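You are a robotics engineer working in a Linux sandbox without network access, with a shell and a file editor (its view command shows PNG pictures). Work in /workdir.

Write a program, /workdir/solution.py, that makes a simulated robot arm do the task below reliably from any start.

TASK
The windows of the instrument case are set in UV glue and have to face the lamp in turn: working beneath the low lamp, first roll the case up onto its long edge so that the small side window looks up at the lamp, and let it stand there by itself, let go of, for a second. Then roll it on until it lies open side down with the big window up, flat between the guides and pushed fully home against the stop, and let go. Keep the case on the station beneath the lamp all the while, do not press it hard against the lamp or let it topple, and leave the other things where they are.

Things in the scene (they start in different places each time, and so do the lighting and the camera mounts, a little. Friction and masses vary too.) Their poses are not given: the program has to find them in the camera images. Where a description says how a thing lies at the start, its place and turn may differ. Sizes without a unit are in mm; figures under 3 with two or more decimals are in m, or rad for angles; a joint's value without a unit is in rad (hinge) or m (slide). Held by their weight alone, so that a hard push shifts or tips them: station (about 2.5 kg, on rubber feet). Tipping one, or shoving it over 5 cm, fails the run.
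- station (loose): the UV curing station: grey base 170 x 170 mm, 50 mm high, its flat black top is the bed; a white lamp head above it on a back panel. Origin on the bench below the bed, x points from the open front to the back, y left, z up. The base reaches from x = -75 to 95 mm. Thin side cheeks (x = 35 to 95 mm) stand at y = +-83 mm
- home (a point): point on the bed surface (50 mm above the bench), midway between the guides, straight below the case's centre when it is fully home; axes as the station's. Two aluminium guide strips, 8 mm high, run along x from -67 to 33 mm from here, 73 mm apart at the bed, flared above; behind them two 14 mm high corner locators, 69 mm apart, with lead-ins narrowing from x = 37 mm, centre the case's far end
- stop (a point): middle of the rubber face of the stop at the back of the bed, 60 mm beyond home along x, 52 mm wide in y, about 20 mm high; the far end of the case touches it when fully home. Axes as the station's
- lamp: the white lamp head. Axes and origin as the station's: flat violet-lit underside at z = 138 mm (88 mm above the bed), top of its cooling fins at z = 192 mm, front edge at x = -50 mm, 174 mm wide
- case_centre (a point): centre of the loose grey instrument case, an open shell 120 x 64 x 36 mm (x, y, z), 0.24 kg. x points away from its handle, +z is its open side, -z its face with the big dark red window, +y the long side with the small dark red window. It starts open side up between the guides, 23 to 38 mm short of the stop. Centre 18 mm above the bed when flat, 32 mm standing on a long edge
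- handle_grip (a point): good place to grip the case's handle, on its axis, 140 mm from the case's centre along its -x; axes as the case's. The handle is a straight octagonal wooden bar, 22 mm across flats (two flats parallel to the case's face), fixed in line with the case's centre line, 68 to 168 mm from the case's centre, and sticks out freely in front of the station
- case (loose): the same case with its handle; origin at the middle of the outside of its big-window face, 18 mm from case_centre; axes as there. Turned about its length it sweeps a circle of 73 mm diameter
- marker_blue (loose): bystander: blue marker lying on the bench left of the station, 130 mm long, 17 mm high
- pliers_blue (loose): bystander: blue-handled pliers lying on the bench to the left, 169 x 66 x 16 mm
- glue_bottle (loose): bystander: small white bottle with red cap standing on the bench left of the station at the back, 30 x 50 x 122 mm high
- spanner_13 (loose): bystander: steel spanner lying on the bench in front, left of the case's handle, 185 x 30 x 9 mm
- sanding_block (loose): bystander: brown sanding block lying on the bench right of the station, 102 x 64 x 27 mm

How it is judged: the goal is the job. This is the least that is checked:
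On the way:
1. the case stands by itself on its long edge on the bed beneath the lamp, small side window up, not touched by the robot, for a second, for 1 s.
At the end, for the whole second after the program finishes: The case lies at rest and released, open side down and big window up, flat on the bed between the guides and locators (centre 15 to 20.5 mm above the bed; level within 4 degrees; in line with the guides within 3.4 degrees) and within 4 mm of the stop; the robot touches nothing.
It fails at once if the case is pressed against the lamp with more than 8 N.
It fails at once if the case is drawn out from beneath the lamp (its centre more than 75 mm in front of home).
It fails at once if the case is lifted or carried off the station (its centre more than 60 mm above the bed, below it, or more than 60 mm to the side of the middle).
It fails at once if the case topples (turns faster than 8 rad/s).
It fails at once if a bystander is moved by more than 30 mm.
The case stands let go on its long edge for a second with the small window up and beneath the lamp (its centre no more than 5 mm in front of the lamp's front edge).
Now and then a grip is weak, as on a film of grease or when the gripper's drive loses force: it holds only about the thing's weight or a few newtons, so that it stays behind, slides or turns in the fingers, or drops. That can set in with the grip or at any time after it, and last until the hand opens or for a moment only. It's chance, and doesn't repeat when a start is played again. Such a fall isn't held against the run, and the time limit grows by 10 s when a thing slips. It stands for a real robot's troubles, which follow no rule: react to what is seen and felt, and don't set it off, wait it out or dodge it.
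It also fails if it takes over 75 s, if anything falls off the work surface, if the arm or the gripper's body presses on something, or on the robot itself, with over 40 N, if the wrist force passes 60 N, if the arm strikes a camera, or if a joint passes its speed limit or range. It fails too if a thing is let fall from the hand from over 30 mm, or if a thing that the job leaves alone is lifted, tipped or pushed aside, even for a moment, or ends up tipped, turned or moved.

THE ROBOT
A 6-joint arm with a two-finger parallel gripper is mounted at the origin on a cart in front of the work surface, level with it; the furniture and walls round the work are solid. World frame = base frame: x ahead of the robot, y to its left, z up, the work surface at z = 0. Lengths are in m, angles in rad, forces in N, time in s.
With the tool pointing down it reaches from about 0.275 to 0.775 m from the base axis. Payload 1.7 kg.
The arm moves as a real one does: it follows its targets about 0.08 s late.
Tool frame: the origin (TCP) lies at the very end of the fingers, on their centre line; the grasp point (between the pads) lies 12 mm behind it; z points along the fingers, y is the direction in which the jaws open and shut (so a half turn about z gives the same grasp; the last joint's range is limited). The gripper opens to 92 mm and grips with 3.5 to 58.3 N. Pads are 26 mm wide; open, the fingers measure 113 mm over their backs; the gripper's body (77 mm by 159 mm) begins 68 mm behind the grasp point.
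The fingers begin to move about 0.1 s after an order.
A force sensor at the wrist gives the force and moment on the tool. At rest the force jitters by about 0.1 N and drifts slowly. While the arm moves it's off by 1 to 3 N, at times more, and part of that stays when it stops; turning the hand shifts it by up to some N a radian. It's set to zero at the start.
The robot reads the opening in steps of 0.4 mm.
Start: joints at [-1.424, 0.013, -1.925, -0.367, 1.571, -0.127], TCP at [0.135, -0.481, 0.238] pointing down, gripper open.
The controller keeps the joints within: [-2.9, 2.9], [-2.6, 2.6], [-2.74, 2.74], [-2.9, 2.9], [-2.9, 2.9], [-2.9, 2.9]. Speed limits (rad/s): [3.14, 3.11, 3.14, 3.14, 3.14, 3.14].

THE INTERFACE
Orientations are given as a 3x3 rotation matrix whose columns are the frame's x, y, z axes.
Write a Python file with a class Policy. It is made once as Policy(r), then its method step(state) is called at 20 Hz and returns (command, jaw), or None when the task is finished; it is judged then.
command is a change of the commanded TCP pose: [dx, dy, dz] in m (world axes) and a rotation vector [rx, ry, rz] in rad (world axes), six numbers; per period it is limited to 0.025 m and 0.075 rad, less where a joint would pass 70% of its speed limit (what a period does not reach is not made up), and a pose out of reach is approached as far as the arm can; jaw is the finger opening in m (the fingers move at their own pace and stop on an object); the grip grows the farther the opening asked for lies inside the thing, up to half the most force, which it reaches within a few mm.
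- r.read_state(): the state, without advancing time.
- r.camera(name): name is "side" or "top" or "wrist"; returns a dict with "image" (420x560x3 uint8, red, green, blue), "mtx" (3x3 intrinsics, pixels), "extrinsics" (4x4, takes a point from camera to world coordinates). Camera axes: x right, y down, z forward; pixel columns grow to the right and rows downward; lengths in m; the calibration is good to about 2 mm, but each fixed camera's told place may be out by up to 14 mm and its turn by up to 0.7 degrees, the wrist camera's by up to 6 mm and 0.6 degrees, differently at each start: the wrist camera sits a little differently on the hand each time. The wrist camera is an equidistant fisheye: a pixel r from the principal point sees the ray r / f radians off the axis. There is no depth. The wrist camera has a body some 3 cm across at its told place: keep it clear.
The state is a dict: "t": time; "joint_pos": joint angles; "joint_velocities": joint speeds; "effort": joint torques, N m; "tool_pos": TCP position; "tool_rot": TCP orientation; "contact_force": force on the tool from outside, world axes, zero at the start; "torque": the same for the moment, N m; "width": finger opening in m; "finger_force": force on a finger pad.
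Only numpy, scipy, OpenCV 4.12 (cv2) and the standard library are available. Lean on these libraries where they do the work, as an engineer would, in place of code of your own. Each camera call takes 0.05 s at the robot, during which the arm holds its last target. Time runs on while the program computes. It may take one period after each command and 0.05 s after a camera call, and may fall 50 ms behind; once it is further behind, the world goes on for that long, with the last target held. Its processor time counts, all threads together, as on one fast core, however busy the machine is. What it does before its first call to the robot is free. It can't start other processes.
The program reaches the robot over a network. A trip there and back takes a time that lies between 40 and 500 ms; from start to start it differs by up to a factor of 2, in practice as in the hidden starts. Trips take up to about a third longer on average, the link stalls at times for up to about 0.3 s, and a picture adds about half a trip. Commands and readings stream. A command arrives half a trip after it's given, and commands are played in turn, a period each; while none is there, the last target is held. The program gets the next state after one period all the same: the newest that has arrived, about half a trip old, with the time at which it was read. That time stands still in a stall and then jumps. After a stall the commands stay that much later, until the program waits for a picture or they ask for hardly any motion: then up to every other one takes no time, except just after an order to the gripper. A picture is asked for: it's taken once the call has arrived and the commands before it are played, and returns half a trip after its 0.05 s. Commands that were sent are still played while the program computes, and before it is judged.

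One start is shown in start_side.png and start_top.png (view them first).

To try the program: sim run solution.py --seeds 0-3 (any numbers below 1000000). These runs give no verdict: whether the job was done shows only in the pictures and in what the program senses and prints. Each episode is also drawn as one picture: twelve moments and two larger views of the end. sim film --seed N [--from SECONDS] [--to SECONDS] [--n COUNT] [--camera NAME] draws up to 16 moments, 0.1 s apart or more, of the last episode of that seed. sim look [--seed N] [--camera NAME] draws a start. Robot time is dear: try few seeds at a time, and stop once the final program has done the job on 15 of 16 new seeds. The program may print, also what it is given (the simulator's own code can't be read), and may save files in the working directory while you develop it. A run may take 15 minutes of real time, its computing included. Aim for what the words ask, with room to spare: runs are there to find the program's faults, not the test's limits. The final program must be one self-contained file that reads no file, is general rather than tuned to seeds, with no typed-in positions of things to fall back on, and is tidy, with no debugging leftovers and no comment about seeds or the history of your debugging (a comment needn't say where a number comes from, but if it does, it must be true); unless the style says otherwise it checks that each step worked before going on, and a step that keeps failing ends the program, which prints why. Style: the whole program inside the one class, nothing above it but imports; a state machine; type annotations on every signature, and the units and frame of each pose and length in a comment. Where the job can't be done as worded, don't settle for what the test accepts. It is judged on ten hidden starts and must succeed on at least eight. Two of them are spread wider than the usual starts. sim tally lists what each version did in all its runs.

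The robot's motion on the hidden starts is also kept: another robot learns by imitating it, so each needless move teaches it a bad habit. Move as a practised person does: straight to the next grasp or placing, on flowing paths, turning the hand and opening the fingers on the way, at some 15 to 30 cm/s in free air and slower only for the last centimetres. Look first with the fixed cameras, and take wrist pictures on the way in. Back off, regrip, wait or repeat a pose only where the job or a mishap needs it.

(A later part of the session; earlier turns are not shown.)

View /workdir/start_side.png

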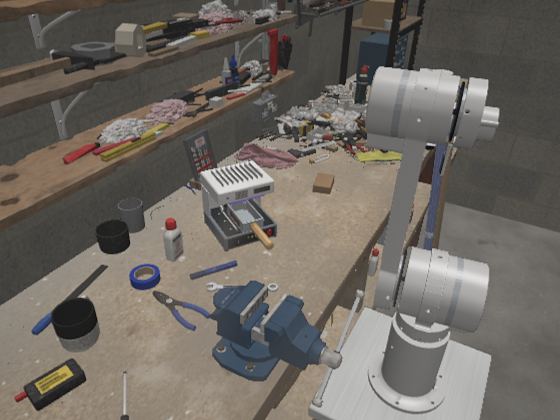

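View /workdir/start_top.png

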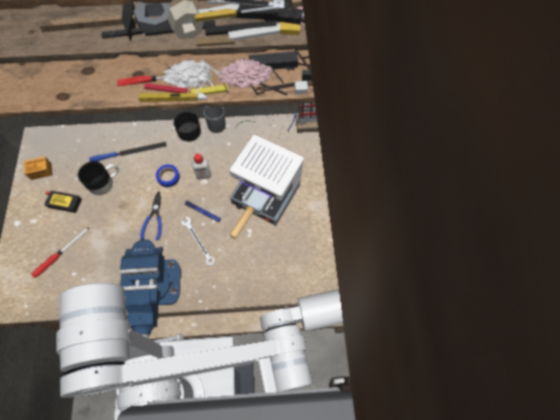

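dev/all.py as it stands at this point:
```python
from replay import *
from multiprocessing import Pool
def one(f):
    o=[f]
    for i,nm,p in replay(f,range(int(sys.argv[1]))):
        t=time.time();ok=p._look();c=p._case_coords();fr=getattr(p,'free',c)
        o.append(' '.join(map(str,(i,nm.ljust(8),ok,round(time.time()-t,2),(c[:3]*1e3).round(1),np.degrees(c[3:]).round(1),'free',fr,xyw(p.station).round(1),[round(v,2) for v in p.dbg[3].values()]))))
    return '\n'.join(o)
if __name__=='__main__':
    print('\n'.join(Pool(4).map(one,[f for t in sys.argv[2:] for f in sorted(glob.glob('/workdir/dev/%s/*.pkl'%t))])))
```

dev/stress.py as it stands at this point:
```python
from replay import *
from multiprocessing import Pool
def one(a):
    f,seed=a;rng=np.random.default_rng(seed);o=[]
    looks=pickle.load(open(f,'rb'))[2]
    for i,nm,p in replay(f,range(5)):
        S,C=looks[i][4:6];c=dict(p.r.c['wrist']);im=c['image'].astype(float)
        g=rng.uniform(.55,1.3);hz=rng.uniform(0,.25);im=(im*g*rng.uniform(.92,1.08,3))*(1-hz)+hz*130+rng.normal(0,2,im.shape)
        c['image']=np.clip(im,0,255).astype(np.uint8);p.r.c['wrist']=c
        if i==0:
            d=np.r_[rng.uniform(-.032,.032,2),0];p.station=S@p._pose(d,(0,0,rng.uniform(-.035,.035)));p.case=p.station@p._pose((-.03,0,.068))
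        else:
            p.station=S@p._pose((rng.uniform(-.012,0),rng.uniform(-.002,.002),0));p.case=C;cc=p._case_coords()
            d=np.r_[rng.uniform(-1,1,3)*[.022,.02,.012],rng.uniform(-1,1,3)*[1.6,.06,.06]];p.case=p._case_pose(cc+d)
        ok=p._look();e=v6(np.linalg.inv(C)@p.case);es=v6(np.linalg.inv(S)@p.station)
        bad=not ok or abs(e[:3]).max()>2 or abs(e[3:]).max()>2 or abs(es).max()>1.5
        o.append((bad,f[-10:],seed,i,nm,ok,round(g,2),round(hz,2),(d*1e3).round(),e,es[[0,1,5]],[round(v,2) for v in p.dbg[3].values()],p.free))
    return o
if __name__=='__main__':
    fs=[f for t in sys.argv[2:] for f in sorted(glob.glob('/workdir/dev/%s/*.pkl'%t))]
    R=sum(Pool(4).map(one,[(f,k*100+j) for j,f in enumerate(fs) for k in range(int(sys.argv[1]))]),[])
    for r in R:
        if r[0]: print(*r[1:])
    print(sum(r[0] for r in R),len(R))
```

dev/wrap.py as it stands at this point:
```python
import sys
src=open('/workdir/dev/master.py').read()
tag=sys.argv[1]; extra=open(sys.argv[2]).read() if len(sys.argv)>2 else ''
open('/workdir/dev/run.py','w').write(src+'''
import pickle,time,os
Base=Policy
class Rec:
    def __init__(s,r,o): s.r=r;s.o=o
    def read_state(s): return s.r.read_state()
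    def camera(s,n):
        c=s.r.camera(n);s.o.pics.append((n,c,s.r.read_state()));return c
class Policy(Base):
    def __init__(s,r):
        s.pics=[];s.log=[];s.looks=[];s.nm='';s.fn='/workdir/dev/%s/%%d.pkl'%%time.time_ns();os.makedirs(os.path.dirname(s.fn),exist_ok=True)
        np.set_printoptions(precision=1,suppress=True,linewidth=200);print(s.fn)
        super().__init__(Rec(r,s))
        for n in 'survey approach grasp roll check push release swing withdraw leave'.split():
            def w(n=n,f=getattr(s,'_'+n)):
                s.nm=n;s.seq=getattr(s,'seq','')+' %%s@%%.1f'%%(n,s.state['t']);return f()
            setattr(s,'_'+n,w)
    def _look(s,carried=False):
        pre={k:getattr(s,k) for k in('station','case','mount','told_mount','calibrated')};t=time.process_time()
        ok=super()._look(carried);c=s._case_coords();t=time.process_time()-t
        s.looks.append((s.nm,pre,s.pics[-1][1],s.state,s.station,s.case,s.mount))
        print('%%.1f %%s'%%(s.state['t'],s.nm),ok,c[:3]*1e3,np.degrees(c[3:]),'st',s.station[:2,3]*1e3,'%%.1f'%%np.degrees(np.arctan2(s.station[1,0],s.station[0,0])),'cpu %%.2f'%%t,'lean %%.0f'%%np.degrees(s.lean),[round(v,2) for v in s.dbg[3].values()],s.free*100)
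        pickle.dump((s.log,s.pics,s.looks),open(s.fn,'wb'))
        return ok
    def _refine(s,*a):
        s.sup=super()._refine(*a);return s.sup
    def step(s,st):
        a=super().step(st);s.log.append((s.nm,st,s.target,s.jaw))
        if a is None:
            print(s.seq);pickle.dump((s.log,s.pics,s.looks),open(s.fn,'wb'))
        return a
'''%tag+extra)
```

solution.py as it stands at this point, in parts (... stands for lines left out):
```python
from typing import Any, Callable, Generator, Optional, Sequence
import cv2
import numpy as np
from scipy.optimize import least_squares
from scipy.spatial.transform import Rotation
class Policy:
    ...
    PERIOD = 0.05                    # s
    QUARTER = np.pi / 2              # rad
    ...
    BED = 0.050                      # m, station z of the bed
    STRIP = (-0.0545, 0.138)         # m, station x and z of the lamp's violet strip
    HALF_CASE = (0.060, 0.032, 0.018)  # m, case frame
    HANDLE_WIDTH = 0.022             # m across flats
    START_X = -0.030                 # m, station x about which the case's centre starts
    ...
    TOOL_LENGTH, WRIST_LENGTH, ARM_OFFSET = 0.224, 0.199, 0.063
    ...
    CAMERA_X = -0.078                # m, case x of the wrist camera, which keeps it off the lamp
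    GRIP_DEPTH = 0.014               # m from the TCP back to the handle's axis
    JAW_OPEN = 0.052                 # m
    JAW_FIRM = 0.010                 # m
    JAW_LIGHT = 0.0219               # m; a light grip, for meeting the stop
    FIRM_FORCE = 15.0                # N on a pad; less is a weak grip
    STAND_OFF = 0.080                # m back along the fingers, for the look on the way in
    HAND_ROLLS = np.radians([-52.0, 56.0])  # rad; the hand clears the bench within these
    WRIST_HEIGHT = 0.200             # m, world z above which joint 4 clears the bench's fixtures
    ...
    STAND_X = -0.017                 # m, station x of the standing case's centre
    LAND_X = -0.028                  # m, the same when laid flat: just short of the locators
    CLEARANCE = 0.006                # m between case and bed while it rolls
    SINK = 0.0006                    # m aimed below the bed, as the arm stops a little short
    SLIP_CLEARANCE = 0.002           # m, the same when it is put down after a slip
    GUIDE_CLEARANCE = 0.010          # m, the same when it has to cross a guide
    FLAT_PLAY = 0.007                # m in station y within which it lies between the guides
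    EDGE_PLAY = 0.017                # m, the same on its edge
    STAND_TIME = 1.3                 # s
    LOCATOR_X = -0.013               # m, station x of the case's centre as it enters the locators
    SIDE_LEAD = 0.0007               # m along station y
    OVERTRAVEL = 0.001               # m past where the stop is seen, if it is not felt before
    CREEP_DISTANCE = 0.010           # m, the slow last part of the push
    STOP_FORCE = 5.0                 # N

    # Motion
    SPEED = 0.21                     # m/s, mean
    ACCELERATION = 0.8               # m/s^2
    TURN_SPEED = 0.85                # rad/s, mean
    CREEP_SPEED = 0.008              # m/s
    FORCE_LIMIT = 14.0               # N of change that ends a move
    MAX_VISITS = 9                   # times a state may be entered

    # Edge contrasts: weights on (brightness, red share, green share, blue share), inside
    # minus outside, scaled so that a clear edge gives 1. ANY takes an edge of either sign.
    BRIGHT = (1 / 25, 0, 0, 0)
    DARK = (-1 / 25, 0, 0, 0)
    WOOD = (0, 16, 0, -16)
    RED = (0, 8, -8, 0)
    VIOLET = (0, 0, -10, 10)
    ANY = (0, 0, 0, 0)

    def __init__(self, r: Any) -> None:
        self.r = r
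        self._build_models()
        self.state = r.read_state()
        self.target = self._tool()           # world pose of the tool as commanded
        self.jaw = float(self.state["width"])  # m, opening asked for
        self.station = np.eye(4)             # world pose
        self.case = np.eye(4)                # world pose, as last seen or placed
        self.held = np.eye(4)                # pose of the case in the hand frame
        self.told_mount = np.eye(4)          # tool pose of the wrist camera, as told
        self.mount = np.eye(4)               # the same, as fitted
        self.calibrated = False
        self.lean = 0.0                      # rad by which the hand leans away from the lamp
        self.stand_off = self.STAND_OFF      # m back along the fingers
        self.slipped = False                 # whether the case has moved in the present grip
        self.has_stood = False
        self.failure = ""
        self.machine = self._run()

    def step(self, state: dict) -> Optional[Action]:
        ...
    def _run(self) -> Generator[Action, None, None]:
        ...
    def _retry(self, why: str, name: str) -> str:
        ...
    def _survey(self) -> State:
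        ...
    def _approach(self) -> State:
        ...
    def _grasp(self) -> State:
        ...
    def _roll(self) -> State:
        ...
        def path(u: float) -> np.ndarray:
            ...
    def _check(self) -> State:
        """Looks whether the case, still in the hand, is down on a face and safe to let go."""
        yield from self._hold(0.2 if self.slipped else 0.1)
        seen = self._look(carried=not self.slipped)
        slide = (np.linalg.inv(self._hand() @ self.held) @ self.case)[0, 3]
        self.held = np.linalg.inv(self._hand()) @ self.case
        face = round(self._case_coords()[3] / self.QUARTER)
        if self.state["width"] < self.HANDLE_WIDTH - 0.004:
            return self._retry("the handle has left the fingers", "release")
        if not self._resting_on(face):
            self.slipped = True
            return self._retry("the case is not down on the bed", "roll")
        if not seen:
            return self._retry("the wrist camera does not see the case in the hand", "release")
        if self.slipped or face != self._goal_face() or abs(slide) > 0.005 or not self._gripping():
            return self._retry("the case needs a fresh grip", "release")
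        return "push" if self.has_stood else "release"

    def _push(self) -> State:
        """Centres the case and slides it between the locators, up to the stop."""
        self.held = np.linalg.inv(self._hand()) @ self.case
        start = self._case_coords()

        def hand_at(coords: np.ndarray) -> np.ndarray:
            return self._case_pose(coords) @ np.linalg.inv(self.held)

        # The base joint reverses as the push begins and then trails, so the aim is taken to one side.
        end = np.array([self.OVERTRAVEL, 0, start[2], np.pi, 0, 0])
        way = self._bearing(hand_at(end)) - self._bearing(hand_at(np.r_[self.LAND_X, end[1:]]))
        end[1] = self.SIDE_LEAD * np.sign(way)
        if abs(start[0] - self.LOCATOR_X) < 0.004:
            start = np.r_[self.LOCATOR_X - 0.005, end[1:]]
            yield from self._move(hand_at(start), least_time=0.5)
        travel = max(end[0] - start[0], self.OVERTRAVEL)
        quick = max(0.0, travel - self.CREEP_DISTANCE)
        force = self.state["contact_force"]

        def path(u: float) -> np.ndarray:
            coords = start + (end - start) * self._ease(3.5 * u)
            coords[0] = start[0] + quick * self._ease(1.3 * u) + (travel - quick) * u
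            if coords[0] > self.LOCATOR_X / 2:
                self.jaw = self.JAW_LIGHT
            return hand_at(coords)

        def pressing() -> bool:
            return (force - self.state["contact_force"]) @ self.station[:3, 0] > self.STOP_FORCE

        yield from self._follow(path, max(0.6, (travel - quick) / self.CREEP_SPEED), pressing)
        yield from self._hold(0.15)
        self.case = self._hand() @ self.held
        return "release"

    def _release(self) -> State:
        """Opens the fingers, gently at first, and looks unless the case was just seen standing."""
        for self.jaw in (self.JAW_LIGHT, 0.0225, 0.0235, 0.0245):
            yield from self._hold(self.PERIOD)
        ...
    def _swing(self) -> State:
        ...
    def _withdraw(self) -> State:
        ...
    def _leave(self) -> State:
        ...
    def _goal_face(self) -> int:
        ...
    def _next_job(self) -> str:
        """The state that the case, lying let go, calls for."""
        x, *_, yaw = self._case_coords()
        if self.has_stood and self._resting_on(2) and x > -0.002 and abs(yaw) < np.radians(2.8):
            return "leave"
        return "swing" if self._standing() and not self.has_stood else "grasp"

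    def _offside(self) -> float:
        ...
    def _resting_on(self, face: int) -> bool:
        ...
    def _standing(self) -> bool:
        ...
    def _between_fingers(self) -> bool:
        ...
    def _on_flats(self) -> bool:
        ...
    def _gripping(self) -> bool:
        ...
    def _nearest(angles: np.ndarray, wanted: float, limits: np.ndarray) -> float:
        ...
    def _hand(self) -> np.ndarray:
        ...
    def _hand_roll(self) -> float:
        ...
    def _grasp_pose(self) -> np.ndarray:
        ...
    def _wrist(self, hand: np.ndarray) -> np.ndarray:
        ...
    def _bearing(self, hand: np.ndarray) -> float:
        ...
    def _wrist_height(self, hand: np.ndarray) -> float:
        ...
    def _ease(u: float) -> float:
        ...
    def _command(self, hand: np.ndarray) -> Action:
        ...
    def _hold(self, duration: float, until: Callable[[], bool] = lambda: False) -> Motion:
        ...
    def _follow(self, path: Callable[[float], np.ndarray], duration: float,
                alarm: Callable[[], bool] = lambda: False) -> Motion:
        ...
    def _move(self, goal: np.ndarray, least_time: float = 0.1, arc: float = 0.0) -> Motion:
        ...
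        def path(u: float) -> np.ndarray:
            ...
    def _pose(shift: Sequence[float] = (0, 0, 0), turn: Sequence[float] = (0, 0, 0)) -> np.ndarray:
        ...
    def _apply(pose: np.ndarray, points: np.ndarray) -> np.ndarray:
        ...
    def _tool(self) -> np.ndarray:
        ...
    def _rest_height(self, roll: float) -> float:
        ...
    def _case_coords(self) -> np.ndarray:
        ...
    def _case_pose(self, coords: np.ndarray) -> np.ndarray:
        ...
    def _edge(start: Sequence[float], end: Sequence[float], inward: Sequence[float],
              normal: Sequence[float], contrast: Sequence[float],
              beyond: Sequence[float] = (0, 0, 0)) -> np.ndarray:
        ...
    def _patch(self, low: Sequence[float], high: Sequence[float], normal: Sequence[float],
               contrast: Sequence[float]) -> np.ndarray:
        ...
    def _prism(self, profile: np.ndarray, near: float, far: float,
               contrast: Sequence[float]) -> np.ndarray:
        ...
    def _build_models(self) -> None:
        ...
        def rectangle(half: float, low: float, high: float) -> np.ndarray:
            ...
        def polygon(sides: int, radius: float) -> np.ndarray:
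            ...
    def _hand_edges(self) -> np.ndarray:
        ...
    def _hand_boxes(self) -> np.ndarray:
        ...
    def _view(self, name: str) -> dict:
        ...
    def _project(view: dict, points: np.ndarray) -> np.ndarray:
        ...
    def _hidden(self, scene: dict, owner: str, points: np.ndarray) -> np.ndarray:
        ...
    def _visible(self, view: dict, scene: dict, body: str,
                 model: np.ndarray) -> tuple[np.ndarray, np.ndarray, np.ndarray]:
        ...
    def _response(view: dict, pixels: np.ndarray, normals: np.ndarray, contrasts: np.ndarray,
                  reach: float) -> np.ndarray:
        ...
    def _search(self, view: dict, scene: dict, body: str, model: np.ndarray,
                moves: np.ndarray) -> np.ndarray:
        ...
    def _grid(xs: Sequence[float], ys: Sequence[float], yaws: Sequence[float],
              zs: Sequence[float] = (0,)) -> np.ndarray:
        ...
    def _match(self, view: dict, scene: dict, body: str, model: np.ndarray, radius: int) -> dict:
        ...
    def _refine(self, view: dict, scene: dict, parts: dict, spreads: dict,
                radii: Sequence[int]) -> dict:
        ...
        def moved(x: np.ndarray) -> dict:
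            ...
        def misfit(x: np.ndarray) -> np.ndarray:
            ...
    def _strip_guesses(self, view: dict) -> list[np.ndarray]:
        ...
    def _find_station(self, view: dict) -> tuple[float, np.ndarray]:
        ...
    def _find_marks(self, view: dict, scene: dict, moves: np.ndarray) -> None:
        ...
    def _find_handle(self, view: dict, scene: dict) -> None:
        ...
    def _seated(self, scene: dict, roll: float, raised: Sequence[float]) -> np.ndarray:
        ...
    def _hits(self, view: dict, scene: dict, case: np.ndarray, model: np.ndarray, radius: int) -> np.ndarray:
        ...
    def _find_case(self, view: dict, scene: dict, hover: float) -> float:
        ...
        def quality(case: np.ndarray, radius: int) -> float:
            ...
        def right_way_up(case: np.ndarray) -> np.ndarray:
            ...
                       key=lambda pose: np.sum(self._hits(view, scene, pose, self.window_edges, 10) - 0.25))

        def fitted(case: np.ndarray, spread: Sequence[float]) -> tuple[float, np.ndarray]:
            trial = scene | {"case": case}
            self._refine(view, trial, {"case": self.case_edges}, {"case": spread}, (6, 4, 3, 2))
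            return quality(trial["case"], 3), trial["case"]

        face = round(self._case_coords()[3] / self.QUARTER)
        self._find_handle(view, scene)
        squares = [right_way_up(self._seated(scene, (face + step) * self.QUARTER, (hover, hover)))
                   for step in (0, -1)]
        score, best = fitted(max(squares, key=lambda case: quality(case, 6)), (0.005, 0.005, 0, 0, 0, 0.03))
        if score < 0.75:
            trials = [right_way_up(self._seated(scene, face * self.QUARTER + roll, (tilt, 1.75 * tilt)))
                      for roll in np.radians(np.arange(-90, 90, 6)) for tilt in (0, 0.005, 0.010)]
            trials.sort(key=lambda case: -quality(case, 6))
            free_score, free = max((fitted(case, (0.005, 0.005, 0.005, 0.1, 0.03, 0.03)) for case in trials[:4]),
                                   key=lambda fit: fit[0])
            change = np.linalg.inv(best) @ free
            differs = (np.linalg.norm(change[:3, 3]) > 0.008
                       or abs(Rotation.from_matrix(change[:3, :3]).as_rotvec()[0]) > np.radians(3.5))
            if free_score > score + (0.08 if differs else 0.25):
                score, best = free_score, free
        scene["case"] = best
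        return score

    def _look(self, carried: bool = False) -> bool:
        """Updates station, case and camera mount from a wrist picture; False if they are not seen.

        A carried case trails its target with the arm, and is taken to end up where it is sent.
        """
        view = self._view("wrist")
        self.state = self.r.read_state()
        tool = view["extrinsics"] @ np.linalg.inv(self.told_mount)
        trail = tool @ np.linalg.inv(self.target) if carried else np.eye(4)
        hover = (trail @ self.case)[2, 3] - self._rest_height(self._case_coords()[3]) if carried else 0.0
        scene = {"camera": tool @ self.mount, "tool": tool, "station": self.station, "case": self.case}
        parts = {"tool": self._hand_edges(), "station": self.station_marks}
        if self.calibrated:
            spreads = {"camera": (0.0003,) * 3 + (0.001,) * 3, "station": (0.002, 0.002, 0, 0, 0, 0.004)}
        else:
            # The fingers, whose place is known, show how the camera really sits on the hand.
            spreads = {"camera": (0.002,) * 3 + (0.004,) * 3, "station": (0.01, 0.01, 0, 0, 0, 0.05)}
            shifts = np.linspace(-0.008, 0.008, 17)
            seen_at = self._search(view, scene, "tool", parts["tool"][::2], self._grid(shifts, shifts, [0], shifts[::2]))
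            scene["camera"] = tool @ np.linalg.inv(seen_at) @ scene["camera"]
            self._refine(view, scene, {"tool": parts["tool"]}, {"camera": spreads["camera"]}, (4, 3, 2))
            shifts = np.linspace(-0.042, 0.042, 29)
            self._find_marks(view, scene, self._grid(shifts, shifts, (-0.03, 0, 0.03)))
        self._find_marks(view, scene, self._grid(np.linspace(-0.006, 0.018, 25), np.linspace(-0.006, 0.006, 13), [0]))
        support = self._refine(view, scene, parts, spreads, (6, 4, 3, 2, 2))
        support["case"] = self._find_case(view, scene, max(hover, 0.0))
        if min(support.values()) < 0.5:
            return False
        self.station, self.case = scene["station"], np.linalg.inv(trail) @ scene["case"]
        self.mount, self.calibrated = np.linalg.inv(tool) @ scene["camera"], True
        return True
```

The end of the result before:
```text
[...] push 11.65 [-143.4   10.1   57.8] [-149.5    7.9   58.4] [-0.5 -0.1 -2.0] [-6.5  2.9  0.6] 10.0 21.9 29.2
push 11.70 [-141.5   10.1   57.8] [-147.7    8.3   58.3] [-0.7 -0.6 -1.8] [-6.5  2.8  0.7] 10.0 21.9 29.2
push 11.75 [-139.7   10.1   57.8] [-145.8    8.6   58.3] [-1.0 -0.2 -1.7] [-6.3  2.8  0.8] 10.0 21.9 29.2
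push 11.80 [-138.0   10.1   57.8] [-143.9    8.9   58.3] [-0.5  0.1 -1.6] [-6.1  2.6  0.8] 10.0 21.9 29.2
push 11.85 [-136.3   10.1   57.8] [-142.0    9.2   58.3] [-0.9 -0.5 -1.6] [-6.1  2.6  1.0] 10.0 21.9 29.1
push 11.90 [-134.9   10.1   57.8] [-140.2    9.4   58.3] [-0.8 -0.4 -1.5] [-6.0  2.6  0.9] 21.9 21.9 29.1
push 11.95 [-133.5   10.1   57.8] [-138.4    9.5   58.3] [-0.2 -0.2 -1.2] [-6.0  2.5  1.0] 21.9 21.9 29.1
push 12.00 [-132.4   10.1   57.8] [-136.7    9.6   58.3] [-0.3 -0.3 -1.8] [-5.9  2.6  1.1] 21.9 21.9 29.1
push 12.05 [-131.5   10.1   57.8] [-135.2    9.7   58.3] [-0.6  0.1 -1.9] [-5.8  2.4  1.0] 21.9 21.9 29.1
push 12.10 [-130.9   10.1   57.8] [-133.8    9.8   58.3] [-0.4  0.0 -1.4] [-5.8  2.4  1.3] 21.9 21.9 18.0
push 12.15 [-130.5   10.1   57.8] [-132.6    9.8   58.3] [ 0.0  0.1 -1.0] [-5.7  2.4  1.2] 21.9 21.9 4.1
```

```bash
cd /workdir; python3 - <<'E'
s=open('dev/master.py').read()
def rep(a,b):
    global s
    assert a in s,a
    s=s.replace(a,b)
def between(a,b,new):
    global s
    i=s.index(a);j=s.index(b,i);s=s[:i]+new+s[j:]
rep("SIDE_LEAD = 0.0007","SIDE_LEAD = 0.0012")
rep("OVERTRAVEL = 0.001 ","OVERTRAVEL = 0.0025")
rep("CREEP_DISTANCE = 0.010","CREEP_DISTANCE = 0.012");rep("CREEP_SPEED = 0.008","CREEP_SPEED = 0.009");rep("STOP_FORCE = 5.0","STOP_FORCE = 4.0")
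rep("self._ease(1.3 * u)","self._ease(1.45 * u)");rep("coords[0] > self.LOCATOR_X / 2","coords[0] > self.LOCATOR_X + 0.003")
rep('''        yield from self._follow(path, max(0.6, (travel - quick) / self.CREEP_SPEED), pressing)
        yield from self._hold(0.15)
''','''        yield from self._follow(path, max(0.6, (travel - quick) / self.CREEP_SPEED), pressing)
        yield from self._hold(0.15, until=pressing)
        self.stop_felt = bool(pressing())
''')
rep("        self.has_stood = False\n","        self.has_stood = False\n        self.stop_felt = False\n")
rep('''        if self.has_stood and self._resting_on(2) and x > -0.002 and abs(yaw) < np.radians(2.8):
''','''        home = x > (-0.0025 if self.stop_felt else -0.0013) and abs(yaw) < np.radians(2.8)
        if self.has_stood and self._resting_on(2) and home:
''')
between("        face = round(self._case_coords()[3] / self.QUARTER)\n        self._find_handle","    def _look(",'''        face = round(self._case_coords()[3] / self.QUARTER)
        self._find_handle(view, scene)
        squares = [right_way_up(self._seated(scene, (face + step) * self.QUARTER, (hover, hover))) for step in (0, -1)]
        score, best = fitted(max(squares, key=lambda case: quality(case, 6)), self.ON_BED)
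        self.free = np.r_[score, 0] #DBG
        if score < 0.75:
            fits = [fitted(best, self.LOOSE)]
            if fits[0][0] < 0.8:
                trials = [right_way_up(self._seated(scene, face * self.QUARTER + roll, (tilt, 1.75 * tilt)))
                          for roll in np.radians(np.arange(-90, 90, 6)) for tilt in (0, 0.005, 0.010)]
                trials.sort(key=lambda case: -quality(case, 6))
                fits += [fitted(case, self.LOOSE) for case in trials[:4]]
            loose_score, loose = max(fits, key=lambda fit: fit[0])
            self.free[1] = loose_score #DBG
            change = np.linalg.inv(best) @ loose
            differs = (np.linalg.norm(change[:3, 3]) > 0.008
                       or abs(Rotation.from_matrix(change[:3, :3]).as_rotvec()[0]) > np.radians(3.5))
            if loose_score > score + (0.08 if differs else 0.25):
                score, best = loose_score, loose
        scene["case"] = best
        return score

''')
rep("    ANY = (0, 0, 0, 0)\n","""    ANY = (0, 0, 0, 0)

    # How far a fit may move the case: three shifts (m) and three turns (rad), station axes
    ON_BED = (0.005, 0.005, 0, 0, 0, 0.03)
    LOOSE = (0.005, 0.005, 0.005, 0.1, 0.03, 0.03)
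""")
open('dev/master.py','w').write(s)
E
grep -v '#DBG' dev/master.py > solution.py; cat solution.py; awk 'length>120' solution.py; cd dev;  OMP_NUM_THREADS=1 python3 all.py 9 r4 | cut -c1-150; OMP_NUM_THREADS=1 python3 stress.py 5 r3 r5
```

```text
from typing import Any, Callable, Generator, Optional, Sequence

import cv2
import numpy as np
from scipy.optimize import least_squares
from scipy.spatial.transform import Rotation


class Policy:
    """Rolls the case onto its edge, lets it stand, rolls it face up and pushes it home.

    The hand takes the octagonal handle by two slanted flats, 45 degrees to the left of
    upright, and carries it to 45 degrees to the right: one grip for each quarter turn.
    Station, case and the wrist camera's mount are found by fitting their edges to pictures.

    Lengths are in m, angles in rad, forces in N, times in s; a pose is a 4x4 matrix. Frames:
      world    the robot's base.
      station  on the bench below home; x to the back, y left, z up.
      case     at the case's centre; x away from the handle, y small window, z open side.
      tool     at the TCP; z along the fingers, y across the jaws, x to the camera's side.
      hand     the tool frame moved back to where the handle's axis lies between the pads.
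    A "roll" is a turn about the station's x axis: the case starts at 0 and ends at pi.
    """

    Action = tuple[np.ndarray, float]
    Motion = Generator[Action, None, bool]
    State = Generator[Action, None, str]

    PERIOD = 0.05                    # s
    QUARTER = np.pi / 2              # rad

    # Things
    BED = 0.050                      # m, station z of the bed
    STRIP = (-0.0545, 0.138)         # m, station x and z of the lamp's violet strip
    HALF_CASE = (0.060, 0.032, 0.018)  # m, case frame
    HANDLE_WIDTH = 0.022             # m across flats
    START_X = -0.030                 # m, station x about which the case's centre starts

    # Arm: from the TCP back to joint 5, from there to joint 4, and the arm's sideways offset (m)
    TOOL_LENGTH, WRIST_LENGTH, ARM_OFFSET = 0.224, 0.199, 0.063

    # Grip
    CAMERA_X = -0.078                # m, case x of the wrist camera, which keeps it off the lamp
    GRIP_DEPTH = 0.014               # m from the TCP back to the handle's axis
    JAW_OPEN = 0.052                 # m
    JAW_FIRM = 0.010                 # m
    JAW_LIGHT = 0.0219               # m; a light grip, for meeting the stop
    FIRM_FORCE = 15.0                # N on a pad; less is a weak grip
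    STAND_OFF = 0.080                # m back along the fingers, for the look on the way in
    HAND_ROLLS = np.radians([-52.0, 56.0])  # rad; the hand clears the bench within these
    WRIST_HEIGHT = 0.200             # m, world z above which joint 4 clears the bench's fixtures

    # Placing
    STAND_X = -0.017                 # m, station x of the standing case's centre
    LAND_X = -0.028                  # m, the same when laid flat: just short of the locators
    CLEARANCE = 0.006                # m between case and bed while it rolls
    SINK = 0.0006                    # m aimed below the bed, as the arm stops a little short
    SLIP_CLEARANCE = 0.002           # m, the same when it is put down after a slip
    GUIDE_CLEARANCE = 0.010          # m, the same when it has to cross a guide
    FLAT_PLAY = 0.007                # m in station y within which it lies between the guides
    EDGE_PLAY = 0.017                # m, the same on its edge
    STAND_TIME = 1.3                 # s
    LOCATOR_X = -0.013               # m, station x of the case's centre as it enters the locators
    SIDE_LEAD = 0.0012               # m along station y
    OVERTRAVEL = 0.0025              # m past where the stop is seen, if it is not felt before
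    CREEP_DISTANCE = 0.012           # m, the slow last part of the push
    STOP_FORCE = 4.0                 # N

    # Motion
    SPEED = 0.21                     # m/s, mean
    ACCELERATION = 0.8               # m/s^2
    TURN_SPEED = 0.85                # rad/s, mean
    CREEP_SPEED = 0.009              # m/s
    FORCE_LIMIT = 14.0               # N of change that ends a move
    MAX_VISITS = 9                   # times a state may be entered

    # Edge contrasts: weights on (brightness, red share, green share, blue share), inside
    # minus outside, scaled so that a clear edge gives 1. ANY takes an edge of either sign.
    BRIGHT = (1 / 25, 0, 0, 0)
    DARK = (-1 / 25, 0, 0, 0)
    WOOD = (0, 16, 0, -16)
    RED = (0, 8, -8, 0)
    VIOLET = (0, 0, -10, 10)
    ANY = (0, 0, 0, 0)

    # How far a fit may move the case: three shifts (m) and three turns (rad), station axes
    ON_BED = (0.005, 0.005, 0, 0, 0, 0.03)
    LOOSE = (0.005, 0.005, 0.005, 0.1, 0.03, 0.03)

    def __init__(self, r: Any) -> None:
        self.r = r
        self._build_models()
        self.state = r.read_state()
        self.target = self._tool()           # world pose of the tool as commanded
        self.jaw = float(self.state["width"])  # m, opening asked for
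        self.station = np.eye(4)             # world pose
        self.case = np.eye(4)                # world pose, as last seen or placed
        self.held = np.eye(4)                # pose of the case in the hand frame
        self.told_mount = np.eye(4)          # tool pose of the wrist camera, as told
        self.mount = np.eye(4)               # the same, as fitted
        self.calibrated = False
        self.lean = 0.0                      # rad by which the hand leans away from the lamp
        self.stand_off = self.STAND_OFF      # m back along the fingers
        self.slipped = False                 # whether the case has moved in the present grip
        self.has_stood = False
        self.stop_felt = False
        self.failure = ""
        self.machine = self._run()

    def step(self, state: dict) -> Optional[Action]:
        self.state = state
        return next(self.machine, None)

    # ------------------------------------------------------------------ states
    # Each state yields its commands and returns the name of the next state.

    def _run(self) -> Generator[Action, None, None]:
        states = {"survey": self._survey, "approach": self._approach, "grasp": self._grasp,
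                  "roll": self._roll, "check": self._check, "push": self._push,
                  "release": self._release, "swing": self._swing, "withdraw": self._withdraw,
                  "leave": self._leave}
        visits = dict.fromkeys(states, 0)
        name = "survey"
        while name != "done":
            visits[name] += 1
            if visits[name] > self.MAX_VISITS:
                print(f"Giving up at '{name}': {self.failure}.")
                return
            name = yield from states[name]()

    def _retry(self, why: str, name: str) -> str:
        """Notes what went wrong and names the state that deals with it."""
        self.failure = why
        print(f"{self.state['t']:.1f} s: {why}; going to '{name}'.")
        return name

    def _survey(self) -> State:
        """Finds the station with the fixed cameras."""
        sightings = [self._find_station(self._view(name)) for name in ("side", "top")]
        poses = np.array([pose for support, pose in sightings if support > 0.55])
        if not len(poses):
            yield from self._hold(0.2)
            return self._retry("the fixed cameras do not see the station", "survey")
        self.station = self._pose(poses[:, :3, 3].mean(axis=0),
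                                  Rotation.from_matrix(poses[:, :3, :3]).mean().as_rotvec())
        self.case = self.station @ self._pose((self.START_X, 0, self._rest_height(0)))
        camera = self.r.camera("wrist")["extrinsics"]
        self.state = self.r.read_state()
        self.mount = self.told_mount = np.linalg.inv(self._tool()) @ camera
        # Leaning away from the lamp shows more of the case and shortens the lever, but lowers the wrist.
        for self.lean in np.radians(np.arange(5, -3, -1)):
            hand = self._grasp_pose()
            rolled = self.case @ self._pose(turn=(self.QUARTER, 0, 0)) @ np.linalg.inv(self.case) @ hand
            if min(self._wrist_height(hand), self._wrist_height(rolled)) > self.WRIST_HEIGHT:
                break
        return "approach"

    def _approach(self) -> State:
        """Brings the open hand to a little short of the handle and looks."""
        self.jaw = self.JAW_OPEN
        yield from self._move(self._grasp_pose() @ self._pose((0, 0, -self.stand_off)), arc=0.1)
        if not self._look():
            self.stand_off = min(self.stand_off + 0.02, 2 * self.STAND_OFF)
            return self._retry("the wrist camera does not see the case", "approach")
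        return self._next_job()

    def _grasp(self) -> State:
        """Takes the handle by the flats from which the next quarter turn can be made."""
        hand = self._grasp_pose()
        if not (yield from self._move(hand)):
            return self._retry("the fingers met something on the way to the handle", "approach")
        self.jaw = self.JAW_FIRM
        yield from self._hold(1.5, until=self._on_flats)
        yield from self._hold(0.2, until=self._gripping)
        if not self._gripping():
            return self._retry("the fingers have no firm grip on the handle", "release")
        # The pads centre the handle across the jaws; otherwise it lies where the hand really is.
        error = (np.linalg.inv(self.target) @ self._tool())[:3, 3]
        self.held = self._pose(error * (-1, 0, -1)) @ np.linalg.inv(hand) @ self.case
        self.slipped = False
        return "push" if self.has_stood and self._resting_on(2) else "roll"

    def _roll(self) -> State:
        """Turns the case about its axis, just clear of the bed, towards the face it is wanted on.

        After a slip it only puts the case down on the nearest face.
        """
        start = self._case_coords()
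        wanted = start[3] if self.slipped else self._goal_face() * self.QUARTER
        rolls = np.arange(-2, 5) * self.QUARTER
        roll = self._nearest(rolls, wanted, self.HAND_ROLLS - self._hand_roll() + start[3])
        on_edge = round(roll / self.QUARTER) % 2
        end = np.array([self.STAND_X if on_edge else self.LAND_X, 0, -self.SINK, roll, 0, 0])
        start[2] -= self._rest_height(start[3])
        lift = self.SLIP_CLEARANCE if self.slipped else self.CLEARANCE
        if not on_edge and abs(roll - start[3]) < 0.5 and self._offside() > self.FLAT_PLAY:
            lift = self.GUIDE_CLEARANCE

        def path(u: float) -> np.ndarray:
            coords = start + (end - start) * self._ease(1.06 * u - 0.06)
            coords[2] += self._rest_height(coords[3]) + lift * self._ease(4 * min(u, 1 - u))
            return self._case_pose(coords) @ np.linalg.inv(self.held)

        duration = max(1.0, abs(roll - start[3]) / self.TURN_SPEED)
        whole = yield from self._follow(path, duration, lambda: not (self.slipped or self._on_flats()))
        self.case = self._hand() @ self.held
        if not whole:
            self.slipped = True
            return self._retry("the case turned in the fingers or caught on something", "check")
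        return "check"

    def _check(self) -> State:
        """Looks whether the case, still in the hand, is down on a face and safe to let go."""
        yield from self._hold(0.2 if self.slipped else 0.1)
        seen = self._look(carried=not self.slipped)
        slide = (np.linalg.inv(self._hand() @ self.held) @ self.case)[0, 3]
        self.held = np.linalg.inv(self._hand()) @ self.case
        face = round(self._case_coords()[3] / self.QUARTER)
        if self.state["width"] < self.HANDLE_WIDTH - 0.004:
            return self._retry("the handle has left the fingers", "release")
        if not self._resting_on(face):
            self.slipped = True
            return self._retry("the case is not down on the bed", "roll")
        if not seen:
            return self._retry("the wrist camera does not see the case in the hand", "release")
        if self.slipped or face != self._goal_face() or abs(slide) > 0.005 or not self._gripping():
            return self._retry("the case needs a fresh grip", "release")
        return "push" if self.has_stood else "release"

    def _push(self) -> State:
        """Centres the case and slides it between the locators, up to the stop."""
        self.held = np.linalg.inv(self._hand()) @ self.case
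        start = self._case_coords()

        def hand_at(coords: np.ndarray) -> np.ndarray:
            return self._case_pose(coords) @ np.linalg.inv(self.held)

        # The base joint reverses as the push begins and then trails, so the aim is taken to one side.
        end = np.array([self.OVERTRAVEL, 0, start[2], np.pi, 0, 0])
        way = self._bearing(hand_at(end)) - self._bearing(hand_at(np.r_[self.LAND_X, end[1:]]))
        end[1] = self.SIDE_LEAD * np.sign(way)
        if abs(start[0] - self.LOCATOR_X) < 0.004:
            start = np.r_[self.LOCATOR_X - 0.005, end[1:]]
            yield from self._move(hand_at(start), least_time=0.5)
        travel = max(end[0] - start[0], self.OVERTRAVEL)
        quick = max(0.0, travel - self.CREEP_DISTANCE)
        force = self.state["contact_force"]

        def path(u: float) -> np.ndarray:
            coords = start + (end - start) * self._ease(3.5 * u)
            coords[0] = start[0] + quick * self._ease(1.45 * u) + (travel - quick) * u
            if coords[0] > self.LOCATOR_X + 0.003:
                self.jaw = self.JAW_LIGHT
            return hand_at(coords)

        def pressing() -> bool:
            return (force - self.state["contact_force"]) @ self.station[:3, 0] > self.STOP_FORCE

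        yield from self._follow(path, max(0.6, (travel - quick) / self.CREEP_SPEED), pressing)
        yield from self._hold(0.15, until=pressing)
        self.stop_felt = bool(pressing())
        self.case = self._hand() @ self.held
        return "release"

    def _release(self) -> State:
        """Opens the fingers, gently at first, and looks unless the case was just seen standing."""
        for self.jaw in (self.JAW_LIGHT, 0.0225, 0.0235, 0.0245):
            yield from self._hold(self.PERIOD)
        self.jaw = self.JAW_OPEN
        yield from self._hold(0.2)
        if self._next_job() == "swing" and self._between_fingers():
            return "swing"
        yield from self._hold(0.1)
        if not (self._look() and self._between_fingers()):
            return "withdraw"
        if self._next_job() == "grasp":
            return self._retry("the case is not yet where it belongs", "grasp")
        return self._next_job()

    def _swing(self) -> State:
        """Turns the open hand back about the handle while the case stands, then looks."""
        clear = yield from self._move(self._grasp_pose(), least_time=self.STAND_TIME)
        if not (clear and self._look() and self._between_fingers()):
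            return "withdraw"
        self.has_stood = self._standing() and self.state["width"] > self.JAW_OPEN - 0.002
        return "grasp" if self.has_stood else self._retry("the case did not stay standing", "grasp")

    def _withdraw(self) -> State:
        """Draws the open hand back from a handle that is not where it should be."""
< truncated lines 290-736 >
...IP[0], 0, 0)))
        return guesses

    def _find_station(self, view: dict) -> tuple[float, np.ndarray]:
        """How well (0 to 1) a fixed camera sees the station, and the station's world pose."""
        moves = self._grid(np.linspace(-0.012, 0.012, 5), np.linspace(-0.03, 0.03, 11), np.linspace(-0.1, 0.1, 5))
        start = self._pose((self.START_X, 0, self._rest_height(0)))
        best = 0.0, np.eye(4)
        for guess in self._strip_guesses(view):
            scene = {"camera": view["extrinsics"], "station": guess, "case": guess @ start}
            scene["station"] = self._search(view, scene, "station", self.station_outline[::3], moves)
            scene["case"] = scene["station"] @ start
            support = self._refine(view, scene, {"station": self.station_outline[::2]},
                                   {"station": (0.02, 0.02, 0, 0, 0, 0.1)}, (4, 3, 2))["station"]
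            if support > best[0]:
                best = support, scene["station"]
        return best

    def _find_marks(self, view: dict, scene: dict, moves: np.ndarray) -> None:
        """Moves the scene's station, with the case on it, by the move (station frame) that fits best."""
        station = self._search(view, scene, "station", self.station_marks[::2], moves)
        scene["case"] = station @ np.linalg.inv(scene["station"]) @ scene["case"]
        scene["station"] = station

    def _find_handle(self, view: dict, scene: dict) -> None:
        """Moves the scene's case so that its handle covers the one in a wrist picture."""
        # The handle is sought across the line of sight, in a frame at its middle that faces the camera.
        _, eye_y, eye_z = (np.linalg.inv(scene["case"]) @ scene["camera"])[:3, 3]
        facing = self._pose((-0.11, 0, 0), (np.arctan2(-eye_y, eye_z), 0, 0))
        moves = self._grid([0], np.linspace(-0.044, 0.044, 45), np.linspace(-0.21, 0.21, 15), (-0.015, 0, 0.015))
        lengthwise = abs(self.handle_edges[:, 1, 0]) > 0.5
        sides, ends = self.handle_edges[lengthwise], self.handle_edges[~lengthwise]
        scene["case"] = self._search(view, scene, "case", sides[::2], facing @ moves @ np.linalg.inv(facing))
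        self._refine(view, scene, {"case": sides}, {"case": (0, 0.01, 0.01, 0, 0.02, 0.02)}, (8, 4))
        scene["case"] = self._search(view, scene, "case", ends, self._grid(np.linspace(-0.04, 0.04, 161), [0], [0]))
        self._refine(view, scene, {"case": self.handle_edges}, {"case": (0.01, 0.01, 0.01, 0, 0.02, 0.02)}, (4, 3))

    def _seated(self, scene: dict, roll: float, raised: Sequence[float]) -> np.ndarray:
        """World pose of a case at a roll (rad) that has its handle where the camera sees it.

        Its near end and a point on the handle are raised (m) from where they would rest.
        """
        to_station = np.linalg.inv(scene["station"])
        eye = (to_station @ scene["camera"])[:3, 3]
        rays = self._apply(to_station @ scene["case"], np.array([(-0.06, 0, 0), (-0.15, 0, 0)])) - eye
        heights = np.add(self._rest_height(roll), raised)
        near_end, handle = eye + rays * ((heights - eye[2]) / rays[:, 2])[:, None]
        dx, dy, dz = near_end - handle
        turn = Rotation.from_euler("xyz", (roll, np.arctan2(-dz, np.hypot(dx, dy)), np.arctan2(dy, dx)))
        return scene["station"] @ self._pose(near_end, turn.as_rotvec()) @ self._pose((0.06, 0, 0))

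    def _hits(self, view: dict, scene: dict, case: np.ndarray, model: np.ndarray, radius: int) -> np.ndarray:
        """How well (0 to 1) each visible sample of a model is found with the case at a world pose."""
        match = self._match(view, scene | {"case": case}, "case", model, radius)
        return np.minimum(2 * match["strength"], 1) * np.exp(-(1.5 * match["offsets"] / radius) ** 2)

    def _find_case(self, view: dict, scene: dict, hover: float) -> float:
        """Fits the scene's case to a wrist picture; returns how well (0 to 1) it fits.

        One picture tells distance poorly, so the case is first tried square to the bed, hover (m)
        above it. Only if that fits badly is it tried at every roll and tilt, free to move.
        """
        def quality(case: np.ndarray, radius: int) -> float:
            shell, windows = (self._hits(view, scene, case, model, radius)
                              for model in (self.shell_edges, self.window_edges))
            return float(shell.sum() / max(len(shell), 20) + (windows.sum() + 2.8) / (len(windows) + 4)) / 2

        def right_way_up(case: np.ndarray) -> np.ndarray:
            # Half a turn leaves the shape the same, so the windows decide that.
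            return max((case, case @ self._pose(turn=(np.pi, 0, 0))),
                       key=lambda pose: np.sum(self._hits(view, scene, pose, self.window_edges, 10) - 0.25))

        def fitted(case: np.ndarray, spread: Sequence[float]) -> tuple[float, np.ndarray]:
            trial = scene | {"case": case}
            self._refine(view, trial, {"case": self.case_edges}, {"case": spread}, (6, 4, 3, 2))
            return quality(trial["case"], 3), trial["case"]

        face = round(self._case_coords()[3] / self.QUARTER)
        self._find_handle(view, scene)
        squares = [right_way_up(self._seated(scene, (face + step) * self.QUARTER, (hover, hover))) for step in (0, -1)]
        score, best = fitted(max(squares, key=lambda case: quality(case, 6)), self.ON_BED)
        if score < 0.75:
            fits = [fitted(best, self.LOOSE)]
            if fits[0][0] < 0.8:
                trials = [right_way_up(self._seated(scene, face * self.QUARTER + roll, (tilt, 1.75 * tilt)))
                          for roll in np.radians(np.arange(-90, 90, 6)) for tilt in (0, 0.005, 0.010)]
                trials.sort(key=lambda case: -quality(case, 6))
                fits += [fitted(case, self.LOOSE) for case in trials[:4]]
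            loose_score, loose = max(fits, key=lambda fit: fit[0])
            change = np.linalg.inv(best) @ loose
            differs = (np.linalg.norm(change[:3, 3]) > 0.008
                       or abs(Rotation.from_matrix(change[:3, :3]).as_rotvec()[0]) > np.radians(3.5))
            if loose_score > score + (0.08 if differs else 0.25):
                score, best = loose_score, loose
        scene["case"] = best
        return score

    def _look(self, carried: bool = False) -> bool:
        """Updates station, case and camera mount from a wrist picture; False if they are not seen.

        A carried case trails its target with the arm, and is taken to end up where it is sent.
        """
        view = self._view("wrist")
        self.state = self.r.read_state()
        tool = view["extrinsics"] @ np.linalg.inv(self.told_mount)
        trail = tool @ np.linalg.inv(self.target) if carried else np.eye(4)
        hover = (trail @ self.case)[2, 3] - self._rest_height(self._case_coords()[3]) if carried else 0.0
        scene = {"camera": tool @ self.mount, "tool": tool, "station": self.station, "case": self.case}
        parts = {"tool": self._hand_edges(), "station": self.station_marks}
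        if self.calibrated:
            spreads = {"camera": (0.0003,) * 3 + (0.001,) * 3, "station": (0.002, 0.002, 0, 0, 0, 0.004)}
        else:
            # The fingers, whose place is known, show how the camera really sits on the hand.
            spreads = {"camera": (0.002,) * 3 + (0.004,) * 3, "station": (0.01, 0.01, 0, 0, 0, 0.05)}
            shifts = np.linspace(-0.008, 0.008, 17)
            seen_at = self._search(view, scene, "tool", parts["tool"][::2], self._grid(shifts, shifts, [0], shifts[::2]))
            scene["camera"] = tool @ np.linalg.inv(seen_at) @ scene["camera"]
            self._refine(view, scene, {"tool": parts["tool"]}, {"camera": spreads["camera"]}, (4, 3, 2))
            shifts = np.linspace(-0.042, 0.042, 29)
            self._find_marks(view, scene, self._grid(shifts, shifts, (-0.03, 0, 0.03)))
        self._find_marks(view, scene, self._grid(np.linspace(-0.006, 0.018, 25), np.linspace(-0.006, 0.006, 13), [0]))
        support = self._refine(view, scene, parts, spreads, (6, 4, 3, 2, 2))
        support["case"] = self._find_case(view, scene, max(hover, 0.0))
        if min(support.values()) < 0.5:
            return False
        self.station, self.case = scene["station"], np.linalg.inv(trail) @ scene["case"]
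        self.mount, self.calibrated = np.linalg.inv(tool) @ scene["camera"], True
        return True
        print(f"Done: the case has stood on its edge and lies face up, seen at x = {x:.1f} mm, y = {y:.1f} mm from home.")
            seen_at = self._search(view, scene, "tool", parts["tool"][::2], self._grid(shifts, shifts, [0], shifts[::2]))
/workdir/dev/r4/1799220075731564629.pkl
0 approach True 0.42 [-27.5   2.   68. ] [0.  0.  1.5] free [0.76 0.  ] [ 560.9 -212.8  -19.7] [0.93, 0.98, 0.76]
1 check    True 0.95 [-25.4  -1.7  74.5] [7.3 3.2 0.3] free [0.5  0.89] [ 560.4 -213.1  -19.7] [0.99, 0.98, 0.89]
2 check    True 0.21 [-30.4   0.8  68. ] [ 0.   0.  -0.7] free [0.85 0.  ] [ 560.8 -212.9  -19.6] [0.98, 0.98, 0.85]
3 release  True 0.22 [-29.4   1.4  68. ] [0.  0.  0.3] free [0.85 0.  ] [ 561.6 -212.8  -19.5] [0.83, 0.96, 0.85]
4 check    True 0.21 [-17.1   3.4  82. ] [90.   0.   0.5] free [0.86 0.  ] [ 560.5 -212.5  -19.5] [1.0, 0.97, 0.86]
5 swing    True 0.24 [-16.6   1.5  82. ] [90.  0.  1.] free [0.85 0.  ] [ 560.9 -213.   -19.7] [0.98, 0.98, 0.85]
6 check    True 0.23 [-27.8  -0.9  68. ] [180.    0.   -0.3] free [0.83 0.  ] [ 560.5 -212.5  -19.8] [0.98, 1.0, 0.83]
7 release  True 0.23 [-0.5  1.1 68. ] [180.  -0.   0.] free [0.86 0.  ] [ 561.  -213.1  -19.6] [0.98, 0.93, 0.86]
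/workdir/dev/r4/1799220075813669271.pkl
0 approach True 0.57 [-34.1  -0.2  68. ] [0.  0.  0.7] free [0.81 0.  ] [ 541.6 -352.9  -27.5] [0.95, 0.99, 0.81]
1 check    True 0.3 [-34.7  -0.2  68. ] [0.  0.  5.3] free [0.82 0.  ] [ 541.7 -352.9  -27.5] [1.0, 0.95, 0.82]
2 release  True 0.31 [-34.9  -0.2  68. ] [0.  0.  4.9] free [0.82 0.  ] [ 542.  -353.   -27.5] [0.99, 0.98, 0.82]
3 withdraw True 0.3 [-34.3  -0.3  68. ] [0.  0.  4.8] free [0.88 0.  ] [ 541.2 -352.5  -27.4] [0.98, 0.98, 0.88]
4 approach True 0.28 [-35.   -0.4  68. ] [0. 0. 5.] free [0.92 0.  ] [ 541.7 -353.1  -27.5] [0.99, 0.99, 0.92]
5 check    True 1.24 [-16.9  -1.5  83.2] [90.6  1.3  0.7] free [0.55 0.82] [ 541.6 -352.5  -27.4] [0.98, 0.95, 0.82]
6 swing    True 0.28 [-16.7  -0.7  82. ] [90.   0.   0.3] free [0.89 0.  ] [ 541.8 -353.   -27.5] [0.98, 0.99, 0.89]
7 check    True 0.28 [-26.7   2.1  68. ] [180.    0.   -0.7] free [0.75 0.88] [ 541.8 -352.6  -27.5] [0.98, 1.0, 0.75]
8 release  True 0.27 [-13.8  -3.7  68. ] [180.    0.    0.2] free [0.87 0.  ] [ 544.3 -354.3  -27.5] [1.0, 0.95, 0.87]
/workdir/dev/r4/1799220075963187112.pkl
0 approach True 0.56 [-25.2  -0.7  68. ] [ 0.   0.  -0.1] free [0.91 0.  ] [ 550.4 -218.9  -19.7] [1.0, 0.97, 0.91]
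1 check    True 0.31 [-16.3   0.3  82. ] [90.   0.  -0.7] free [0.82 0.  ] [ 550.1 -218.5  -19.5] [0.99, 0.97, 0.82]
2 swing    True 0.29 [-16.8  -1.2  82. ] [90.  0.  0.] free [0.88 0.  ] [ 550.5 -219.   -19.7] [1.0, 0.99, 0.88]
3 check    True 1.35 [-24.4  -7.9  82.7] [145.3  -0.1  -3. ] free [0.39 0.85] [ 549.7 -218.7  -19.5] [0.99, 1.0, 0.85]
4 check    True 0.3 [-25.6   5.9  68. ] [180.    0.    0.2] free [0.75 0.92] [ 549.9 -218.3  -19.5] [0.98, 1.0, 0.75]
5 release  True 0.28 [-27.2   3.2  68. ] [180.    0.    1.1] free [0.92 0.  ] [ 550.5 -219.1  -19.6] [1.0, 1.0, 0.92]
6 release  True 0.22 [-0.7  1.5 68. ] [180.    0.   -0.1] free [0.92 0.  ] [ 550.7 -219.3  -19.5] [1.0, 0.93, 0.92]
/workdir/dev/r4/1799220076180510243.pkl
0 approach True 0.54 [-33.8   1.3  68. ] [0.  0.  1.1] free [0.9 0. ] [ 583.4 -162.6  -29.2] [1.0, 0.97, 0.9]
1 check    True 0.3 [-17.2  -0.7  82. ] [90.   0.  -0.5] free [0.88 0.  ] [ 583.  -162.4  -29.1] [0.97, 0.98, 0.88]
2 swing    True 0.28 [-16.6  -0.5  82. ] [90.   0.   0.1] free [0.84 0.  ] [ 583.4 -162.6  -29.2] [1.0, 0.99, 0.84]
3 check    True 1.34 [-22.2   4.5  82. ] [90. -0.  4.] free [0.73 0.74] [ 582.4 -162.6  -29.3] [0.73, 0.95, 0.73]
4 release  True 1.11 [-20.5   3.3  82. ] [90.   0.   3.5] free [0.72 0.73] [ 583.2 -162.7  -29.2] [1.0, 0.92, 0.72]
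5 withdraw True 0.21 [-20.1   3.4  82. ] [90.   0.   3.7] free [0.76 0.  ] [ 582.3 -162.5  -29.3] [0.99, 0.96, 0.76]
6 approach True 0.28 [-20.7   3.3  82. ] [90.   0.   3.7] free [0.84 0.  ] [ 583.1 -162.7  -29.3] [0.99, 0.98, 0.84]
7 check    True 0.23 [-27.3   1.5  68. ] [180.    0.    0.5] free [0.88 0.  ] [ 583.1 -162.8  -29.4] [0.98, 1.0, 0.88]
8 release  True 0.23 [-0.6 -0.5 68. ] [180.    0.   -0.4] free [0.82 0.  ] [ 583.3 -163.1  -29.1] [0.98, 0.94, 0.82]
788166.pkl 4 3 check True 0.82 0.15 [ -12.   -3.    4. 1404.   10.   23.] [-0.88 -2.22 -0.59 -0.06  0.11 -0.1 ] [ 0.04 -0.04 -0.06] [1.0, 1.0, 0.89] [0.89 0.  ]
788166.pkl 104 3 check True 0.67 0.03 [   -2.    -8.     5. -1337.   -60.   -54.] [-0.86 -2.24 -0.59 -0.06  0.11 -0.09] [ 0.01 -0.04 -0.03] [1.0, 0.93, 0.89] [0.89 0.  ]
788166.pkl 204 3 check True 0.72 0.05 [ -19.    5.    2. -420.    3.   55.] [-0.86 -2.22 -0.59 -0.06  0.11 -0.11] [ 0.03 -0.01 -0.04] [1.0, 0.97, 0.89] [0.89 0.  ]
788166.pkl 304 3 check True 1.0 0.01 [   -0.   -16.     2. -1228.    26.   -34.] [-0.82 -2.69 -0.59 -0.06  0.11  0.13] [ 0.01  0.01 -0.02] [1.0, 0.93, 0.83] [0.83 0.  ]
788166.pkl 404 3 check True 1.23 0.12 [ 20.  -1.   5. 834.  17. -48.] [-0.85 -2.21 -0.59 -0.06  0.11 -0.03] [ 0.06 -0.05 -0.05] [1.0, 0.73, 0.9] [0.9 0. ]
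874447.pkl 6 4 release True 0.99 0.18 [ -21.   16.   -5. 1350.  -53.  -26.] [  -9.02    3.79   -1.14 -178.04   -0.41   -1.33] [-0.01  0.05  0.03] [0.99, 0.91, 0.62] [0.45 0.62]
854664.pkl 7 1 check True 0.58 0.19 [   -8.     4.    10. -1344.    56.    41.] [  7.09 -13.5  -29.19 -90.26  -1.24  -0.91] [ 0.04 -0.01 -0.01] [1.0, 1.0, 0.5] [0.5  0.56]
854664.pkl 7 3 check False 0.99 0.23 [ -14.  -13.   -8. -123.  -32.   59.] [-14.09  12.65   8.02  -7.01   2.04  -3.28] [-0.97  1.77 -0.  ] [0.98, 0.49, 0.84] [0.84 0.  ]
854664.pkl 407 4 release False 1.13 0.1 [  17.  -13.   10. 1318.  -42.   -4.] [ 16.83  13.06 -10.49  75.5    2.21  -1.4 ] [-5.9  -1.48 -0.  ] [0.98, 0.91, 0.49] [0.49 0.63]
468798.pkl 8 3 check True 0.59 0.2 [  10.    0.   -9. 1554.   16.   41.] [-0.94 -2.2  -0.59 -0.11  0.1  -0.21] [ 0.07 -0.09 -0.07] [0.96, 0.73, 0.89] [0.89 0.  ]
468798.pkl 108 3 check True 0.8 0.07 [   5.   17.   10. 1172.  -37.  -51.] [-0.93 -2.13 -0.59 -0.11  0.1  -0.16] [ 0.04 -0.05 -0.03] [1.0, 0.92, 0.91] [0.91 0.  ]
468798.pkl 208 3 check True 1.21 0.15 [  -6.   10.    1. 1199.  -23.  -51.] [-0.91 -2.1  -0.59 -0.11  0.1  -0.15] [ 0.03 -0.06 -0.04] [1.0, 0.95, 0.9] [0.9 0. ]
468798.pkl 308 3 check True 1.23 0.06 [-20.  -5.  -7. 374.  29. -17.] [-0.91 -2.09 -0.59 -0.11  0.1  -0.14] [ 0.04 -0.05 -0.03] [1.0, 1.0, 0.91] [0.91 0.  ]
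468798.pkl 408 3 check True 0.77 0.02 [ 11.   3.  -0. 487.  -4.  32.] [-0.94 -2.13 -0.59 -0.11  0.1  -0.15] [ 0.02 -0.05 -0.03] [1.0, 0.88, 0.91] [0.91 0.  ]
14 250
```

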